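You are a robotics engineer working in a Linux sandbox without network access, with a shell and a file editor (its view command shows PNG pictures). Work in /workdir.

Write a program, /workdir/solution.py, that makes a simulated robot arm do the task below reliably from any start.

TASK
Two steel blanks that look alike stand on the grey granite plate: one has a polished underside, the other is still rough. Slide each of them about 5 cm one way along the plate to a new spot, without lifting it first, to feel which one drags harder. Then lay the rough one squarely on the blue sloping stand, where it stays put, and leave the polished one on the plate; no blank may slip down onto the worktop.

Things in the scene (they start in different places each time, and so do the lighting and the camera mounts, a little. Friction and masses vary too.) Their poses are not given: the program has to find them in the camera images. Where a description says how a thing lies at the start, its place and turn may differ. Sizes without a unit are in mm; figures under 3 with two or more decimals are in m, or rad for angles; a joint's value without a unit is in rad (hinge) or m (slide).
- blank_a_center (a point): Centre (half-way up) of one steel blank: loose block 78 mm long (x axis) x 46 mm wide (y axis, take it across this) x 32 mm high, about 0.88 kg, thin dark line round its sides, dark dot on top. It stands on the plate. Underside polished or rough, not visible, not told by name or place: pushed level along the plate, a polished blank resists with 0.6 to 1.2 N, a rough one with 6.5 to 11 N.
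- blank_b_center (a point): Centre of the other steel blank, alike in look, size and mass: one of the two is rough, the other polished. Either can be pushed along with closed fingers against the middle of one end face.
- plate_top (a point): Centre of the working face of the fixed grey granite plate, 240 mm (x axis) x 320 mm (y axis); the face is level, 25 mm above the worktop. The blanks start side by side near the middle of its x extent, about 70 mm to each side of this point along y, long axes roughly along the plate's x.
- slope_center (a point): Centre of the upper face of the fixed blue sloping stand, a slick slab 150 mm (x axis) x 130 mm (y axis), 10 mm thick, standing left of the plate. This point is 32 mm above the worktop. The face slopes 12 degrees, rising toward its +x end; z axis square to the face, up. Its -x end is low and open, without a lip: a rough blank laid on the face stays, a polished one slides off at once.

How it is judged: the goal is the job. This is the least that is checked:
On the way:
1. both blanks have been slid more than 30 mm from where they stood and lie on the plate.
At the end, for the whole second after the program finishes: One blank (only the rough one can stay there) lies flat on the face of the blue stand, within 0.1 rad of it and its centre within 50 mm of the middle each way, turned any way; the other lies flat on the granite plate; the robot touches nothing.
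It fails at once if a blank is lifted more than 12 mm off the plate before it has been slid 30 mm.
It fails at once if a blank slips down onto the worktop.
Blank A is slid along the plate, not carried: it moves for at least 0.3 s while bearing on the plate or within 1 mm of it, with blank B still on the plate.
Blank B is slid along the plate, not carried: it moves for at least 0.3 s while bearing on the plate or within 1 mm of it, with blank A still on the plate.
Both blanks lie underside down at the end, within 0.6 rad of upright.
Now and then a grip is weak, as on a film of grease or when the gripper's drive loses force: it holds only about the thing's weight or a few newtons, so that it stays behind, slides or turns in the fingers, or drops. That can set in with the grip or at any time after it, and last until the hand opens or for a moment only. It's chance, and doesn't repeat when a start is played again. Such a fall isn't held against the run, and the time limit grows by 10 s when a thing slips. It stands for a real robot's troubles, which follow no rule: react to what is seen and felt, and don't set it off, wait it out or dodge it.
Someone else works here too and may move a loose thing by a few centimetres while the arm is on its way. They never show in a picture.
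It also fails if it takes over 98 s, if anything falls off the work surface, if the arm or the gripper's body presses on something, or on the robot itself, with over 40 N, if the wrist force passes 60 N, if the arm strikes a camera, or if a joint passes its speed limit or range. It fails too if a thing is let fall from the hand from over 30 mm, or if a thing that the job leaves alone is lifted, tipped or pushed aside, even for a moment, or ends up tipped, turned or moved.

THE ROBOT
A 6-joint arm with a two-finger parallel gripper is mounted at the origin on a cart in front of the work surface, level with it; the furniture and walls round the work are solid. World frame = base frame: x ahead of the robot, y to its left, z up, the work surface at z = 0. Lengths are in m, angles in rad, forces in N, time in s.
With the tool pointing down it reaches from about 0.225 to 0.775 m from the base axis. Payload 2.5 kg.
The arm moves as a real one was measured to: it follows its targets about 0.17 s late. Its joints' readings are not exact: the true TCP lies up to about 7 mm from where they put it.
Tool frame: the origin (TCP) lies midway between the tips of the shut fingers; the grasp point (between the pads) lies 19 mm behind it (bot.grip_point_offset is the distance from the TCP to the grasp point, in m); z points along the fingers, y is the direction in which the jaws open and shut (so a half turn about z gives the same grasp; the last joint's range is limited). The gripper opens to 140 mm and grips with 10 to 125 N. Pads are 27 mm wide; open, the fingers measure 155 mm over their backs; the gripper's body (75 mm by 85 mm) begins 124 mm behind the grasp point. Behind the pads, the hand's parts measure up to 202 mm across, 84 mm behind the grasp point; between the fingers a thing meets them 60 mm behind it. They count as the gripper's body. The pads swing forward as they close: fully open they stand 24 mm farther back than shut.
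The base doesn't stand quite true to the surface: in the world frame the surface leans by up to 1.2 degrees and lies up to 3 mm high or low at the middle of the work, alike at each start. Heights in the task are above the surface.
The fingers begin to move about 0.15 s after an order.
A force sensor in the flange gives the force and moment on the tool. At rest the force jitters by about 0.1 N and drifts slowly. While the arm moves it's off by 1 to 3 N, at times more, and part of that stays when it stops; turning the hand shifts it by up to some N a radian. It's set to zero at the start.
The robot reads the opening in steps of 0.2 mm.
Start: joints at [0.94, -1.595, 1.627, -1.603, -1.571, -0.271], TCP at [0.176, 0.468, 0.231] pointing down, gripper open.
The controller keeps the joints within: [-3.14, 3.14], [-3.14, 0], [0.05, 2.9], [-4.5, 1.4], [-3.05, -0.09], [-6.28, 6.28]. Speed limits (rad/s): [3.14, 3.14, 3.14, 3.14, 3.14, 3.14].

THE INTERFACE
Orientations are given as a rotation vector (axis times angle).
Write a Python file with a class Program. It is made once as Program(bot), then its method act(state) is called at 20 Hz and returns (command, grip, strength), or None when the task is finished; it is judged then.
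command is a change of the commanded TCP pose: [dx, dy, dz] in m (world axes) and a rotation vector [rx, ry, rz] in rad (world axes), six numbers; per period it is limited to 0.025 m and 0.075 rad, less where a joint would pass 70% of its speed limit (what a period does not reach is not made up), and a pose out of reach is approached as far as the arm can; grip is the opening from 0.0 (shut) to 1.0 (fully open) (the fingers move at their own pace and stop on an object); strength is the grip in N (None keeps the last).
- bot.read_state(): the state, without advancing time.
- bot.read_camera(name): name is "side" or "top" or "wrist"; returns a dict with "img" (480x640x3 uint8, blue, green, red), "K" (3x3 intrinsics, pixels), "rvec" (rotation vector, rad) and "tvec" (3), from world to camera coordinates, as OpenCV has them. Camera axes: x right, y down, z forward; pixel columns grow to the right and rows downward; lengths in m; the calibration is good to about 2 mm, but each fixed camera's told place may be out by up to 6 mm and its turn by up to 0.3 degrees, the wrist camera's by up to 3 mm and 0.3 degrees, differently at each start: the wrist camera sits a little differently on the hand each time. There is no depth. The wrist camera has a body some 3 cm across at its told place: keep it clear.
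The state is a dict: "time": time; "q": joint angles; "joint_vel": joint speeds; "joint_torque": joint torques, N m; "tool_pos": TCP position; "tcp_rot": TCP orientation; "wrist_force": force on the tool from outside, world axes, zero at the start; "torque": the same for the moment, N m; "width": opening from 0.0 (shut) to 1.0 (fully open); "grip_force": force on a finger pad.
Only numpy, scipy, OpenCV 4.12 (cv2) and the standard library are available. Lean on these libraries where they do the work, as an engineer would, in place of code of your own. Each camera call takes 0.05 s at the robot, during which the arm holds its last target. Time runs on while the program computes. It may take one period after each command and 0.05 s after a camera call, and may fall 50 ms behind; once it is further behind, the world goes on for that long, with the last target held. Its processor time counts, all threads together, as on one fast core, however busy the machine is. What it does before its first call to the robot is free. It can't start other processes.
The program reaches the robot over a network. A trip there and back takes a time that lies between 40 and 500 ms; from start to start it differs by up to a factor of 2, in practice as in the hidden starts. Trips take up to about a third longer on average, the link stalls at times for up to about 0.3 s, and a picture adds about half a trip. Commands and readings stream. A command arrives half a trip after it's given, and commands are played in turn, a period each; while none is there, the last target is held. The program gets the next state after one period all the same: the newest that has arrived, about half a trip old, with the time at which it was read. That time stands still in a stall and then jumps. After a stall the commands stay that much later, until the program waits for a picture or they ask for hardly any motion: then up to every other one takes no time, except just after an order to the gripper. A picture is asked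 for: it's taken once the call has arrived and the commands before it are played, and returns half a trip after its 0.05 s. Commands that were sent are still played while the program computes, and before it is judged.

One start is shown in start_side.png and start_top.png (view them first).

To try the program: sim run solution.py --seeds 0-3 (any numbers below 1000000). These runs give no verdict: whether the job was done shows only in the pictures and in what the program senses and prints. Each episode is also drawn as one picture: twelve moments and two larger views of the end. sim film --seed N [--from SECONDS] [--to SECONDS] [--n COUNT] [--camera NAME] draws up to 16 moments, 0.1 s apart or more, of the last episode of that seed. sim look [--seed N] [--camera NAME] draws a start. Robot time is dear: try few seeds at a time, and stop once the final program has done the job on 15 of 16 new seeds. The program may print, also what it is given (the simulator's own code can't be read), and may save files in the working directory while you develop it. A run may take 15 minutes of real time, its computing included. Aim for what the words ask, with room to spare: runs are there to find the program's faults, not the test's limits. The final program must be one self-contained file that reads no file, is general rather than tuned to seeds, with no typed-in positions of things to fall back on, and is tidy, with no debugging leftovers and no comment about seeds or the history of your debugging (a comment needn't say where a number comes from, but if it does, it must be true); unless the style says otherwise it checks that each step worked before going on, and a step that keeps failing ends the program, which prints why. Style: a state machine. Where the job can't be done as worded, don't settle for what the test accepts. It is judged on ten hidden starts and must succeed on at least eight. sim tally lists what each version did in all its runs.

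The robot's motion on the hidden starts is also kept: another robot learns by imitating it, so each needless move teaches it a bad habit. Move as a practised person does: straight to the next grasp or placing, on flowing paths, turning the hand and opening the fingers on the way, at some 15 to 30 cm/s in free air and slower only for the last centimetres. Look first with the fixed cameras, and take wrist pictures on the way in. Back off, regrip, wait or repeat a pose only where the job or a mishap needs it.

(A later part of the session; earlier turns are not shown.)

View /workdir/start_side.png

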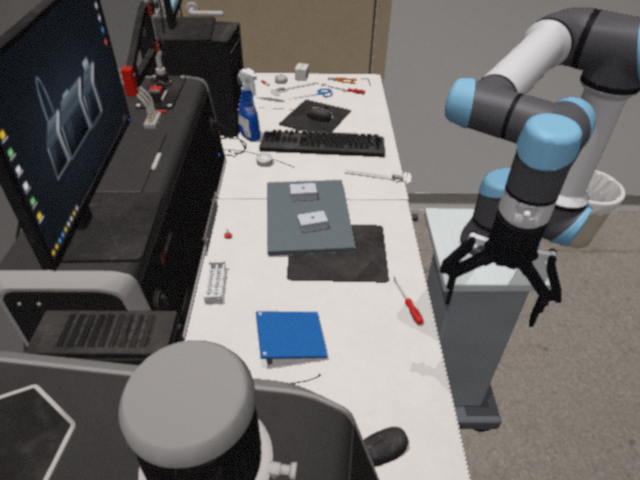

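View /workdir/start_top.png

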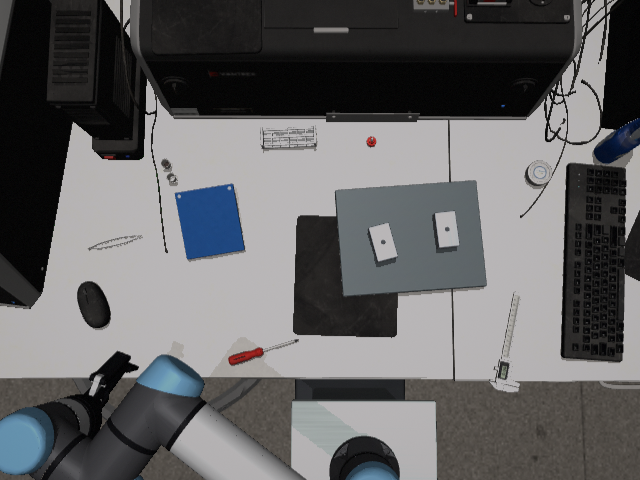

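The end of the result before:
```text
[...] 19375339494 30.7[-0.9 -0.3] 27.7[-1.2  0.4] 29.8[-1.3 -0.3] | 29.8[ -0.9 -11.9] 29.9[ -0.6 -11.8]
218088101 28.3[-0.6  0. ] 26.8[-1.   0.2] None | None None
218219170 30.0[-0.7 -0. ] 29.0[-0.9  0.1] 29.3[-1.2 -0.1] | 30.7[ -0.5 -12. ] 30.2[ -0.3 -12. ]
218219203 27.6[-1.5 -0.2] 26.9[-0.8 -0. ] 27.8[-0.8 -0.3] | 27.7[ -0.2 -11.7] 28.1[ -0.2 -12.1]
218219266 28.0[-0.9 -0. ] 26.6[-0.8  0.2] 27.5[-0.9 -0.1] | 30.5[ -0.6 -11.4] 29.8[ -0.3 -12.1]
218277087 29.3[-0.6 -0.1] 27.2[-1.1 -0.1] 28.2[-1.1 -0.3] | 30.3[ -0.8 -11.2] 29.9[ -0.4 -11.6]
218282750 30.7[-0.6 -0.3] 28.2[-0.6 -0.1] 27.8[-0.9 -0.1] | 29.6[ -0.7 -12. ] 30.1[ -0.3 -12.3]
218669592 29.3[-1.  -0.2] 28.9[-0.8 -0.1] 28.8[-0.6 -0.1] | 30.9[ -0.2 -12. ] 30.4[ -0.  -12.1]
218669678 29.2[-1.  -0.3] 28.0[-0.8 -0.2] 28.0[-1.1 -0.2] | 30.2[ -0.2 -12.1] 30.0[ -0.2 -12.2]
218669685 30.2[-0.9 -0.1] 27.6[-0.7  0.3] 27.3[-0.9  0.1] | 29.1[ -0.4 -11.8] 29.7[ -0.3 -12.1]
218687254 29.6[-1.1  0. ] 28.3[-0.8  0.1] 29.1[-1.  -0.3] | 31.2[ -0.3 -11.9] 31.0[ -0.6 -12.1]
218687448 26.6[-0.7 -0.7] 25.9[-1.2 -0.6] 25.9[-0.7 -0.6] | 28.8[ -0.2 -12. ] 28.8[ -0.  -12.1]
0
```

```bash
cd /workdir; cat solution.py; awk 'length>120{print FILENAME": "FNR": "length}' solution.py; python3 -m pyflakes solution.py
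```

```text
"""Tell a rough steel blank from a polished one by sliding both, and lay the rough one on the stand.

The top camera finds the plate, the stand and the blanks; a wrist picture on the way in to each
push, grasp and placing corrects the target. Each blank is pushed with shut fingers and its drag is
read from the wrist sensor. Program is a state machine: each state is a generator that yields one
command per period and returns the next state.
"""
from dataclasses import dataclass
from enum import Enum, auto
from itertools import combinations, product

import cv2
import numpy as np
from scipy.ndimage import maximum_filter1d, minimum_filter1d
from scipy.optimize import least_squares
from scipy.spatial.transform import Rotation

cv2.setNumThreads(1)

# Things (m, rad, N)
BLANK = np.array([0.078, 0.046])
BLANK_HEIGHT = 0.032
BLANK_WEIGHT = 8.6
PLATE = np.array([0.240, 0.320])
PLATE_HEIGHT = 0.025
STAND = np.array([0.150, 0.130])
STAND_HEIGHT = 0.032
STAND_SLOPE = np.radians(12)

# Robot
PERIOD = 0.05
FULL_OPENING = 0.140
PAD_WIDTH = 0.027
FINGER_FRONT = 0.010  # from the TCP to the side of the shut fingers that pushes
SENSOR_LEVER = 0.31  # from the force sensor to the pushing contact
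FINGER_THICKNESS = 0.010
REACH = (0.225, 0.775)

UP = np.array([0.0, 0.0, 1.0])
PIXEL = 0.001  # scale of rectified pictures


# ---------------------------------------------------------------- geometry

@dataclass
class Pose:
    pos: np.ndarray
    rot: Rotation

    @staticmethod
    def level(pos, yaw=0.0):
        return Pose(np.array(pos, float), Rotation.from_rotvec(yaw * UP))

    def __mul__(self, other):
        return Pose(self.at(other.pos), self.rot * other.rot)

    def inv(self):
        return Pose(-self.rot.inv().apply(self.pos), self.rot.inv())

    def at(self, local):
        """Points of this frame, in the world."""
        return self.pos + self.rot.apply(local)

    def local(self, world):
        """Points of the world, in this frame."""
        return self.rot.inv().apply(world - self.pos)

    def moved(self, x=0.0, y=0.0, z=0.0, yaw=0.0):
        """This pose shifted and turned along its own axes."""
        return self * Pose.level([x, y, z], yaw)

    def axis(self, index):
        return self.rot.as_matrix()[:, index]

    @property
    def yaw(self):
        x = self.axis(0)
        return np.arctan2(x[1], x[0])

    def facing(self, direction):
        """This pose or its half turn, whichever has its x axis along the direction."""
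        return self if self.axis(0) @ direction >= 0 else self.moved(yaw=np.pi)

    def covers(self, size, points, margin=0.0):
        """Whether points lie over the rectangle of this size, grown by the margin."""
        return np.all(np.abs(self.local(points)[..., :2]) <= size / 2 + margin, axis=-1)


def outline(size, per_side):
    """Points along the sides of a centred rectangle, and their outward normals."""
    along = np.linspace(-0.85, 0.85, per_side)[:, None]
    normals = np.array([[1.0, 0, 0], [0, 1, 0], [-1, 0, 0], [0, -1, 0]])
    points = np.vstack([n + along * np.cross(UP, n) for n in normals])
    return points * np.append(size / 2, 0), np.repeat(normals, per_side, axis=0)


def distance(a, b):
    """Level distance between two poses."""
    return np.linalg.norm((a.pos - b.pos)[:2])


# ---------------------------------------------------------------- vision

DARK = 33  # grey level below which a pixel is taken for the gripper


class View:
    """A picture with its calibration."""

    def __init__(self, shot):
        self.img = shot["img"]
        self.K = np.asarray(shot["K"], float)
        self.camera = Pose(np.ravel(shot["tvec"]), Rotation.from_rotvec(np.ravel(shot["rvec"]))).inv()

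    def project(self, points):
        pixels = self.camera.local(points) @ self.K.T
        return pixels[..., :2] / pixels[..., 2:]

    def hit(self, pixel, plane):
        """Where the ray of a pixel meets the x-y plane of a pose."""
        ray = self.camera.rot.apply(np.linalg.solve(self.K, np.append(pixel, 1.0)))
        normal = plane.axis(2)
        return self.camera.pos + ray * ((plane.pos - self.camera.pos) @ normal) / (ray @ normal)

    def rectify(self, plane, size):
        """A square-on picture of a rectangle of the plane, and the pose of its first pixel."""
        corner = plane.moved(*(-np.asarray(size) / 2))
        seen = self.camera.inv() * corner
        warp = self.K @ np.column_stack([seen.axis(0) * PIXEL, seen.axis(1) * PIXEL, seen.pos])
        shape = tuple(int(side / PIXEL) for side in size)
        return cv2.warpPerspective(self.img, warp, shape, flags=cv2.INTER_LINEAR | cv2.WARP_INVERSE_MAP), corner


def sample(img, pixels):
    """Interpolated values at a 2-D array of pixel positions; zero outside the picture."""
    return cv2.remap(img, pixels.astype(np.float32), None, cv2.INTER_LINEAR)


def log_colour(img, blur):
    """Log of the colours: a shadow only adds a constant to it."""
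    return cv2.log(cv2.GaussianBlur(img.astype(np.float32), (0, 0), blur) + 4)


def blueness(logs):
    return logs[..., 0] - logs[..., 2]


def contrast(step):
    """Size of a step in log colour, with a change of hue counting extra."""
    return np.abs(step.mean(axis=-1)) + 2 * np.abs(step[..., 1] - step[..., 2])


def fit_face(view, guess, size, strength, spread):
    """Fit a rectangular face to its edges in a picture; None if too few are seen.

    strength rates the step in log colour from outside to inside. The spread says how far the guess
    may be out: three shifts and three turns, in world axes.
    """
    logs = log_colour(view.img, 1.0)
    lit = cv2.erode((view.img.max(axis=2) > DARK).astype(np.float32), np.ones((5, 5), np.uint8))
    points, normals = outline(size, 40)
    spread = np.asarray(spread)

    def pose_of(x):
        return Pose(guess.pos + x[:3] * spread[:3], Rotation.from_rotvec(x[3:] * spread[3:]) * guess.rot)

    x = np.zeros(6)
    widest = np.clip(2 * spread[0] * view.K[0, 0] / view.camera.local(guess.pos)[2], 5, 24)
    for reach in np.geomspace(widest, 5, 3):
        pose = pose_of(x)
        pixels = view.project(pose.at(points))
        across = view.project(pose.at(points + PIXEL * normals)) - pixels
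        across /= np.linalg.norm(across, axis=1, keepdims=True)
        offsets = np.arange(-reach, reach + 0.1, 0.25)
        inner, outer = (pixels[:, None] + (offsets[:, None] + side) * across[:, None] for side in (-1.5, 1.5))
        steps = strength(sample(logs, inner) - sample(logs, outer))
        visible = (sample(lit, inner) > 0.99) & (sample(lit, outer) > 0.99)
        steps *= visible
        # The face ends at the innermost clear step: a stronger one farther out may be its shadow's.
        peaks = steps >= maximum_filter1d(steps, 21, axis=1)
        peaks &= steps > np.maximum(0.1, 0.25 * steps.max(axis=1, keepdims=True))
        peaks &= minimum_filter1d(visible, 7, axis=1, mode="constant")
        used = peaks.any(axis=1)
        if used.sum() < 30:
            return None
        edges = (pixels + offsets[peaks.argmax(axis=1), None] * across)[used]

        def residuals(x):
            misses = ((view.project(pose_of(x).at(points[used])) - edges) * across[used]).sum(axis=1)
            tempered = np.sign(misses) * np.sqrt(np.log1p((8 * misses / reach) ** 2))  # Cauchy loss on the edges only
            return np.append(tempered, x)

        fit = least_squares(residuals, x, max_nfev=20)
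        x = fit.x
    return pose_of(x) if np.sum(np.abs(fit.fun[:-6]) < 1.3) >= 30 else None


def find_plate(view, left, right):
    """The plate's face: the best-fitting outline about the two blanks that stand on it."""
    dx, dy, _ = left.pos - right.pos
    play = 0.04
    best, best_score = None, 0.0
    for yaw in np.arctan2(-dx, dy) + np.radians(np.arange(-21, 22, 1.5)):
        img, corner = view.rectify(Pose.level((left.pos + right.pos) / 2, yaw), PLATE + 2 * play)
        logs = log_colour(img, 1.0)
        (length, width), n = np.round(PLATE / PIXEL).astype(int), round(2 * play / PIXEL) - 6
        ends = cv2.blur(np.minimum(contrast(logs[:, 4:] - logs[:, :-4]), 0.25), (1, width))
        sides = cv2.blur(np.minimum(contrast(logs[4:] - logs[:-4]), 0.25), (length, 1))
        ends, sides = ends[2 + width // 2:][:n], sides[:, 2 + length // 2:][:, :n]
        score = ends[:, :n] + ends[:, length:length + n] + sides[:n] + sides[width:width + n]
        _, top, _, spot = cv2.minMaxLoc(score)
        if top > best_score:
            best, best_score = corner.moved(*((np.array(spot) + 2) * PIXEL + PLATE / 2)), top
    return best if best_score > 0.4 else None


def find_stand(view, region, size):
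    """The stand's face: the blue rectangle of its size, rising toward the end with two white studs."""
    img, corner = view.rectify(region, size)
    logs = log_colour(img, 1.5)
    grey = logs[::4, ::4, 1]
    white = np.median(logs[::4, ::4][grey > np.percentile(grey, 65)], axis=0)
    mask = cv2.morphologyEx((blueness(logs - white) > 0.42).astype(np.uint8), cv2.MORPH_OPEN, np.ones((7, 7)))
    guess, least = None, 0.025
    for contour in cv2.findContours(mask, cv2.RETR_EXTERNAL, cv2.CHAIN_APPROX_SIMPLE)[0]:
        centre, sides, angle = cv2.minAreaRect(contour)
        misfit = np.abs(np.sort(sides) * PIXEL - np.sort(STAND)).max()
        if misfit < least:
            guess, least = corner.moved(*np.array(centre) * PIXEL, yaw=np.radians(angle + 90 * (sides[0] < sides[1]))), misfit
    if guess is None:
        return None

    def studs(pose):
        end, _ = view.rectify(pose.moved(x=STAND[0] / 2 - 0.016), (0.016, STAND[1] - 0.014))
        blue = blueness(log_colour(end, 1.0))
        return np.median(blue) - np.percentile(blue, 2)

    guess = max(guess, guess.moved(yaw=np.pi), key=studs)
    guess = guess * Pose(np.zeros(3), Rotation.from_euler("y", -STAND_SLOPE))
    return fit_face(view, guess, STAND, blueness, [0.01, 0.01, 1e-4, 1e-4, 1e-4, 0.1])


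def find_dots(logs):
    """Pixels of the dark dots in a rectified picture: brighter outside than inside, nearly all round."""
    grey = logs.mean(axis=2)
    padded = np.pad(grey, 8, mode="edge")
    rows, cols = grey.shape

    def shifted(radius, angle):
        u, v = (8 + round(radius * f(angle)) for f in (np.cos, np.sin))
        return padded[v:v + rows, u:u + cols]

    score = np.zeros_like(grey)
    angles = np.linspace(0, 2 * np.pi, 16, endpoint=False)
    for angle in angles:
        score += np.clip(shifted(8, angle) - shifted(3, angle), -0.1, 0.3) / (0.3 * len(angles))
    _, labels, boxes, _ = cv2.connectedComponentsWithStats((score > 0.62).astype(np.uint8))
    dots = []
    for label, (u0, v0, width, height, _) in enumerate(boxes[1:], 1):
        v, u = np.nonzero(labels[v0:v0 + height, u0:u0 + width] == label) + np.array([[v0], [u0]])
        weight = (score[v, u] - 0.6) ** 2
        dot = np.array([u @ weight, v @ weight]) / weight.sum()
        spokes = sample(grey, dot + np.arange(10, 20, 3)[:, None, None] * np.column_stack([np.cos(angles), np.sin(angles)]))
        if np.median(np.ptp(spokes, axis=0)) < 0.12:  # a plain face surrounds it
            dots.append(dot)
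    return dots


def find_blanks(view, support, size):
    """Blanks standing on a rectangle of the support's plane, best first, as (score, pose of underside)."""
    img, corner = view.rectify(support.moved(z=BLANK_HEIGHT), size)
    logs = log_colour(img, 0.7)
    points, normals = outline(BLANK / PIXEL, 16)
    inset = 1.2 + 1.8 * support.local(view.camera.pos)[2] / view.K[0, 0] / PIXEL  # clear of the edge's blur
    yaws = np.radians(np.arange(180))
    turns = np.exp(1j * yaws)[:, None]

    def ring(dot, offset):
        spots = turns * ((points + offset * normals) @ [1, 1j, 0])
        return sample(logs, dot + np.stack([spots.real, spots.imag], axis=-1))

    def clarity(step):
        """From 0 to 1, and well up already for the faint edge of steel against the white worktop."""
        return np.interp(contrast(step), [0.015, 0.08, 0.25], [0, 0.75, 1])

    found = []
    for dot in find_dots(logs):
        if img[round(dot[1]), round(dot[0])].max() <= DARK:
            continue
        inside = ring(dot, -inset)
        edge = np.maximum(clarity(inside - ring(dot, 0.0)), clarity(inside - ring(dot, 1.5)))
        edge *= inside.max(axis=2) > np.log(DARK + 20)
        score = (edge - 0.5 * clarity(inside - ring(dot, -inset - 3.5))).mean(axis=1)
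        best = score >= score.max() - 0.03
        yaw = np.angle(np.exp(2j * yaws[best]).sum()) / 2
        if score.max() > 0.58:
            found.append((score.max(), corner.moved(*dot * PIXEL, -BLANK_HEIGHT, yaw)))
    return sorted(found, key=lambda item: -item[0])


# ---------------------------------------------------------------- motion

FREE_SPEED = 0.27
NEAR_SPEED = 0.12
ACCELERATION = 0.7
TURN_RADIUS = 0.2  # m of path that one radian of turn counts for
FLIP = Rotation.from_euler("x", np.pi)  # a hand pose is the tool's pose with its z axis up


@dataclass
class Leg:
    """One stretch of a path. The corner at its end is rounded off over the blend distance."""
    to: Pose
    speed: float = FREE_SPEED
    blend: float = 0.02


def to_vector(pose):
    angles = pose.rot.as_euler("xyz")
    angles[2] = (angles[2] + 0.75 * np.pi) % (2 * np.pi) - 0.75 * np.pi  # never winds the wrist up
    return np.append(pose.pos, TURN_RADIUS * angles)


def plan_path(start, legs):
    """Hand poses, one per period, along a smooth path from rest to rest."""
    corners = [to_vector(start)] + [to_vector(leg.to) for leg in legs]
    lengths = np.linalg.norm(np.diff(corners, axis=0), axis=1) + 1e-9
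    headings = np.diff(corners, axis=0) / lengths[:, None]
    points, limits = [corners[0]], [0.0]

    def extend(middle, end, speed):
        begin = points[-1]
        span = np.linalg.norm(middle - begin) + np.linalg.norm(end - middle)
        if span > 1e-5:
            u = np.linspace(0, 1, int(span / 0.0005) + 3)[1:, None]
            points.extend((1 - u) ** 2 * begin + 2 * u * (1 - u) * middle + u ** 2 * end)
            limits.extend([speed] * len(u))

    for i, leg in enumerate(legs):
        blend = min(leg.blend, 0.5 * lengths[i], 0.5 * lengths[i + 1]) if i + 1 < len(legs) else 0.0
        straight_end = corners[i + 1] - blend * headings[i]
        extend((points[-1] + straight_end) / 2, straight_end, leg.speed)
        if blend:
            extend(corners[i + 1], corners[i + 1] + blend * headings[i + 1], max(leg.speed, legs[i + 1].speed))
    if len(points) < 3:
        return []

    points, speeds = np.array(points), np.array(limits)
    steps = np.linalg.norm(np.diff(points, axis=0), axis=1)
    bends = np.linalg.norm(np.diff(np.diff(points, axis=0) / steps[:, None], axis=0), axis=1) / steps[1:]
    speeds[1:-1] = np.minimum(speeds[1:-1], np.sqrt(1.5 * ACCELERATION / (bends + 1e-9)))
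    speeds[-1] = 0.0
    ramp = 2 * ACCELERATION * np.append(0, np.cumsum(steps))
    squares = np.minimum.accumulate(speeds ** 2 - ramp) + ramp
    squares = np.minimum.accumulate((squares + ramp)[::-1])[::-1] - ramp
< truncated lines 356-574 >
...n (outward, outward.moved(yaw=np.pi)):
            length = SLIDE
            while distance(heading.moved(x=length), self.blank.origin) < LEAST_SLIDE + 0.004 and length < 1.5 * SLIDE:
                length += 0.002
            end = heading.moved(x=length)
            room = np.min(PLATE / 2 - np.abs(self.plate.local(end.pos)[:2]))
            strokes.append((min(room, EDGE_MARGIN), heading, length))
        _, heading, length = max(strokes, key=lambda stroke: stroke[0])
        self.stroke = heading.moved(x=-BLANK[0] / 2 - FINGER_FRONT, z=PUSH_HEIGHT), length

    def plan_grasp(self):
        """Take the blank across its middle; off centre or lengthwise only if the fingers lack room there."""
        obstacles = [(self.plate, PLATE), (self.stand, STAND), (self.other.pose.moved(z=BLANK_HEIGHT), BLANK)]
        pose = self.blank.pose
        across = [(0, BLANK[1], shift) for shift in (0, -0.02, 0.02)]
        lengthwise = [(np.pi / 2, BLANK[0], shift) for shift in (0, -0.01, 0.01)]
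        for (turn, width, shift), clearance in product(across + lengthwise, (JAW_CLEARANCE, JAW_CLEARANCE / 2)):
            hand = pose.moved(z=GRASP_HEIGHT, yaw=turn).facing(pose.pos).moved(x=shift)
            back = width / 2 + clearance + FINGER_THICKNESS
            tips = hand.at([[x * PAD_WIDTH / 2, y, 0] for x in (-1, 0, 1) for y in (-back, back)])
            if not any((face.covers(size, tips, 0.003) & (face.local(tips)[:, 2] < 0.003)).any()
                       for face, size in obstacles):
                self.grasp_pose, self.grasp_width = hand, width
                self.opening = width + 2 * clearance
                return
        raise GiveUp("no room for the fingers beside the rough blank")

    def laying_pose(self):
        """The hand's pose with the held blank lying square in the middle of the stand."""
        poses = [self.stand.moved(yaw=turn) * self.in_hand.inv() for turn in (0, np.pi)]
        return min(poses, key=lambda pose: abs(to_vector(pose)[5] - to_vector(self.hand)[5]))

    def plan_carry(self):
        """A low path to a point over the stand that clears the plate, the other blank and the stand's high end."""
        start, goal = self.hand, self.laying_pose().moved(z=CARRY_CLEARANCE)
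        length = distance(start, goal)
        floor = max(self.blank.pose.pos[2], self.plate.pos[2])
        way = np.linspace(start.pos, goal.pos, 30)
        if np.linalg.norm((way - self.other.pose.pos)[:, :2], axis=1).min() < BLANK[0] + 0.02:
            floor = max(floor, self.other.pose.pos[2] + BLANK_HEIGHT)
        height = floor + GRASP_HEIGHT + CARRY_CLEARANCE

        def clear_of_stand(pos):
            uphill = np.clip(self.stand.local(pos)[0], 0, (STAND[0] + BLANK[0]) / 2)
            return np.append(pos[:2], max(height, goal.pos[2] + uphill * np.tan(STAND_SLOPE)))

        lift = np.append(start.pos[:2], height) if length > 0.25 else clear_of_stand(start.pos)
        entry = clear_of_stand(goal.pos + (start.pos - goal.pos) * 0.12 / max(length, 0.24))
        return [Leg(Pose(lift, start.rot), NEAR_SPEED, 0.025), Leg(Pose(entry, goal.rot), blend=0.06), Leg(goal)]

    # ---- states

    def survey(self):
        """Find everything with the top camera."""
        view = self.look("top")
        middle, size = np.array([np.mean(REACH), 0, 0]), (REACH[1] - REACH[0], 2 * REACH[1])
        self.stand = find_stand(view, Pose.level(middle + STAND_HEIGHT * UP), size)
        poses = [pose for _, pose in find_blanks(view, Pose.level(middle + PLATE_HEIGHT * UP), size)]
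        pair = next((pair for pair in combinations(poses, 2) if 0.09 < distance(*pair) < 0.2), None)
        poses = sorted(pair or [], key=lambda pose: -pose.pos[1])
        self.plate = find_plate(view, *poses) if poses else None
        if self.stand is None or self.plate is None:
            yield from self.wait(0.2)
            return self.setback("plate, stand or blanks not found", State.SURVEY)
        self.blanks = [Blank(name, pose, pose) for name, pose in zip(("left", "right"), poses)]
        self.blank = min(self.blanks, key=lambda blank: distance(blank.pose, self.hand))
        return State.AIM_PUSH

    def aim_push(self):
        """Bring the shut fingers over the start of the push, and look."""
        self.opening = 0.0
        self.plan_stroke()
        if not (yield from self.travel(Leg(self.stroke[0].moved(x=-PUSH_RUN_UP, z=HOVER - PUSH_HEIGHT)))):
            return self.setback("way to the push blocked", State.AIM_PUSH)
        view = self.look()
        self.free_force = self.force
        self.plate = self.refit(view, self.plate, PLATE, contrast, COARSE)
        if not self.track_on_plate(view):
            return self.setback("blank to push not seen", State.SEARCH)
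        self.plan_stroke()
        return State.PUSH if self.stroke[0].axis(0) @ self.hand.axis(0) > 0 else State.AIM_PUSH

    def push(self):
        """Slide the blank; its drag is the load against the push, less that during the run-up.

        The load is taken from the moment at the wrist, which is far steadier than the force.
        """
        contact, length = self.stroke
        stood = self.blank.pose
        run_up = contact.moved(x=-PUSH_RUN_UP)
        readings = []  # advance past the contact pose, load against the push

        def record():
            advance, _, height = contact.local(self.sensed["tool_pos"])
            if height < 0.02:
                readings.append((advance, contact.axis(1) @ self.sensed["torque"] / SENSOR_LEVER))
            return False

        legs = [Leg(run_up, NEAR_SPEED, 0.008), Leg(contact.moved(x=length), PUSH_SPEED)]
        above = run_up.moved(z=HOVER - PUSH_HEIGHT)
        if np.linalg.norm(to_vector(above) - to_vector(self.hand)) > 0.004:
            legs.insert(0, Leg(above.moved(z=-0.012), blend=0.012))
        if not (yield from self.travel(*legs, stop=record)):
            return self.setback("push blocked", State.AIM_PUSH)
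        yield from self.wait(1.0, until=lambda: record() or bool(readings) and readings[-1][0] > 0.6 * length)

        self.blank.pose = expected = stood.facing(contact.axis(0)).moved(x=length)
        seen = self.track_on_plate(self.look())
        self.exit_legs = [Leg(self.hand.moved(x=-0.010, z=0.003), NEAR_SPEED, 0.005),
                          Leg(self.hand.moved(x=-0.014, z=HOVER - PUSH_HEIGHT))]
        if not seen:
            return self.setback("pushed blank not seen", State.SEARCH)
        slid = distance(self.blank.pose, stood)
        free = [load for advance, load in readings if advance < -0.006]
        sliding = [load for advance, load in readings if advance > 0.012]
        if slid < LEAST_SLIDE or distance(self.blank.pose, expected) > 0.015 or not free or not sliding:
            return self.setback("the blank didn't slide with the fingers", State.AIM_PUSH)
        self.blank.drag = np.median(sliding) - np.median(free[-6:])
        self.say(f"slid the {self.blank.name} blank {1e3 * slid:.0f} mm, drag {self.blank.drag:.1f} N")
        return State.DECIDE

    def decide(self):
        """Feel the other blank, or, with both drags known, pick the rough one."""
        yield from ()
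        if self.other.drag is None:
            self.blank = self.other
            return State.AIM_PUSH
        polished, rough = sorted(self.blanks, key=lambda blank: blank.drag)
        if rough.drag < max(CLEAR_RATIO * polished.drag, polished.drag + CLEAR_DIFFERENCE):
            self.blank.drag = self.other.drag = None
            return self.setback("the drags are too alike", State.AIM_PUSH)
        self.blank = rough
        self.say(f"the {rough.name} blank is the rough one")
        return State.AIM_GRASP

    def aim_grasp(self):
        """Open the hand on the way to the rough blank, and look from just short of it."""
        self.plan_grasp()
        if not (yield from self.travel(Leg(self.grasp_pose.moved(x=-0.025, z=HOVER - GRASP_HEIGHT)))):
            return self.setback("way to the grasp blocked", State.AIM_GRASP)
        view = self.look()
        self.free_force = self.force
        if self.plate.covers(PLATE, self.blank.pose.pos):
            self.plate = self.refit(view, self.plate, PLATE, contrast, FINE)
            seen = self.track_on_plate(view)
        else:
            seen = self.track(self.blanks_anywhere(view))
        if not seen:
            return self.setback("rough blank not seen", State.SEARCH)
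        self.plan_grasp()
        return State.GRASP

    def grasp(self):
        """Go down round the blank, close, and note how it sits in the hand."""
        grasp, opening = self.grasp_pose, self.opening
        if not (yield from self.travel(Leg(grasp.moved(z=HOVER - GRASP_HEIGHT - 0.010), NEAR_SPEED, 0.015),
                                       Leg(grasp.moved(z=0.010), NEAR_SPEED), Leg(grasp, 0.06))):
            return self.setback("grasp blocked", State.AIM_GRASP)
        self.opening = 0.0
        yield from self.wait(0.3)
        view = self.look()
        yield from self.wait(1.0, until=lambda: self.holding() and self.sensed["grip_force"] > GRIP_STRENGTH / 2)
        if not self.holding() or self.sensed["grip_force"] < GRIP_STRENGTH / 2:
            yield from self.release(opening)
            return self.setback("no firm grip", State.AIM_GRASP)
        self.track([pose for _, pose in find_blanks(view, self.blank.pose, (0.09, 0.09))])
        self.in_hand = grasp.inv() * self.blank.pose
        self.in_camera = view.camera.inv() * self.blank.pose
        height_measured = self.plate.covers(PLATE, self.blank.pose.pos)
        self.touch_range = TOUCH_RANGE if height_measured else 1.5 * TOUCH_RANGE
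        return State.CARRY

    def release(self, opening):
        """Open the fingers; the next path will begin by rising clear of the blank."""
        self.opening = opening
        yield from self.wait(0.3)
        yield from self.wait(1.0, until=lambda: self.width > self.grasp_width + 0.004)
        self.exit_legs = [Leg(self.hand.moved(z=HOVER - GRASP_HEIGHT))]

    def carry(self):
        """Carry the blank to a point over the stand, tilting it on the way, and look."""

        def lost():
            if self.holding():
                self.blank.pose = self.sensed_hand() * self.in_hand
            return not self.holding()

        arrived = yield from self.travel(*self.plan_carry(), stop=lost)
        if not self.holding():
            return self.setback("the blank slipped from the hand", State.SEARCH)
        if not arrived:
            return self.setback("way to the stand blocked", State.CARRY)
        view = self.look()
        self.stand = self.refit(view, self.stand, STAND, blueness, COARSE)
        expected = view.camera * self.in_camera
        shifts = [abs((pose.pos - expected.pos) @ self.hand.axis(0))
                  for _, pose in find_blanks(view, expected, (0.11, 0.11))]
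        if not shifts and self.free_force[2] - self.force[2] < BLANK_WEIGHT / 2:
            return self.setback("the blank slipped from the hand", State.SEARCH)
        sunk = SINK_PER_SHIFT * shifts[0] if shifts else CARRY_CLEARANCE
        self.touch_range = min(self.touch_range + sunk, CARRY_CLEARANCE - 0.002)
        if sunk > 0.004:
            self.say("the blank has shifted in the fingers; feeling for the stand from higher up")
        return State.LAY_DOWN

    def lay_down(self):
        """Lower the blank until the stand takes its weight, and let go."""
        goal = self.laying_pose()
        normal = goal.axis(2)
        hanging = self.force @ normal

        def touched():
            return self.force @ normal - hanging > TOUCH_FORCE or not self.holding()

        def sensed_height():
            return goal.local(self.sensed["tool_pos"])[2]

        height = self.touch_range
        yield from self.travel(Leg(goal.moved(z=height), NEAR_SPEED), stop=touched)
        for _ in range(round(12 / PERIOD)):
            if touched() or height < -TOUCH_RANGE:
                break
            height = min(height, max(height - TOUCH_SPEED * PERIOD, sensed_height() - TOUCH_LEAD))
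            yield self.command(goal.moved(z=height))
        self.blank.pose = self.sensed_hand() * self.in_hand
        if not self.holding():
            return self.setback("the blank slipped from the hand", State.SEARCH)
        if not touched():
            return self.setback("the stand wasn't felt", State.CARRY)
        self.say(f"touched the stand {1e3 * sensed_height():+.1f} mm from the expected height")
        self.opening = self.grasp_width + 2 * JAW_CLEARANCE
        yield from self.relieve()
        yield from self.release(self.opening)
        return State.CHECK

    def well_laid(self):
        """Whether the rough blank was last seen square and near the middle of the stand."""
        pose = self.stand.inv() * self.blank.pose.facing(self.stand.axis(0))
        return np.abs(pose.pos[:2]).max() < 0.025 and pose.rot.magnitude() < 0.15

    def check(self):
        """Rise from the stand and see that the blank stays."""
        yield from self.travel()
        seen = self.track([pose for _, pose in find_blanks(self.look(), self.stand, STAND)])
        if not seen or not self.well_laid():
            return self.setback("the blank doesn't lie well on the stand", State.SEARCH)
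        x, y, _ = 1e3 * self.stand.local(self.blank.pose.pos)
        self.say(f"the blank lies {x:+.0f}, {y:+.0f} mm from the middle of the stand")
        return State.DONE

    def search(self):
        """Look for a lost blank from higher up, with the hand open, and take up the job again."""
        self.opening = FULL_OPENING
        lost_at, other_at = self.blank.pose, self.other.pose
        spot = Pose.level(np.append(lost_at.pos[:2], SEARCH_HEIGHT), self.plate.yaw)
        if not self.exit_legs:
            self.exit_legs = [Leg(Pose(np.append(self.hand.pos[:2], min(self.hand.pos[2] + 0.02, SEARCH_HEIGHT)),
                                       self.hand.rot))]
        yield from self.travel(Leg(spot.moved(x=-0.05 - 0.03 * (self.setbacks.get(NOT_FOUND, 0) % 2))))
        poses = self.blanks_anywhere(self.look())
        if distance(lost_at, other_at) < 0.09 and not any(distance(pose, other_at) < 0.012 for pose in poses):
            poses = [pose for pose in poses if self.plate.covers(PLATE, pose.pos)]
            if len(poses) < 2:
                return self.setback(NOT_FOUND, State.SEARCH)
            for blank, pose in zip(self.blanks, poses):
                blank.pose, blank.drag = pose, None
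            return self.setback("one blank knocked the other, so either may be the rough one", State.AIM_PUSH)
        if not self.track(poses, reach=0.2):
            return self.setback(NOT_FOUND, State.SEARCH)
        if self.blank.drag is None:
            return State.AIM_PUSH
        return State.DONE if self.well_laid() else State.AIM_GRASP
solution.py: 229: 126
solution.py: 263: 124
solution.py: 496: 125
```

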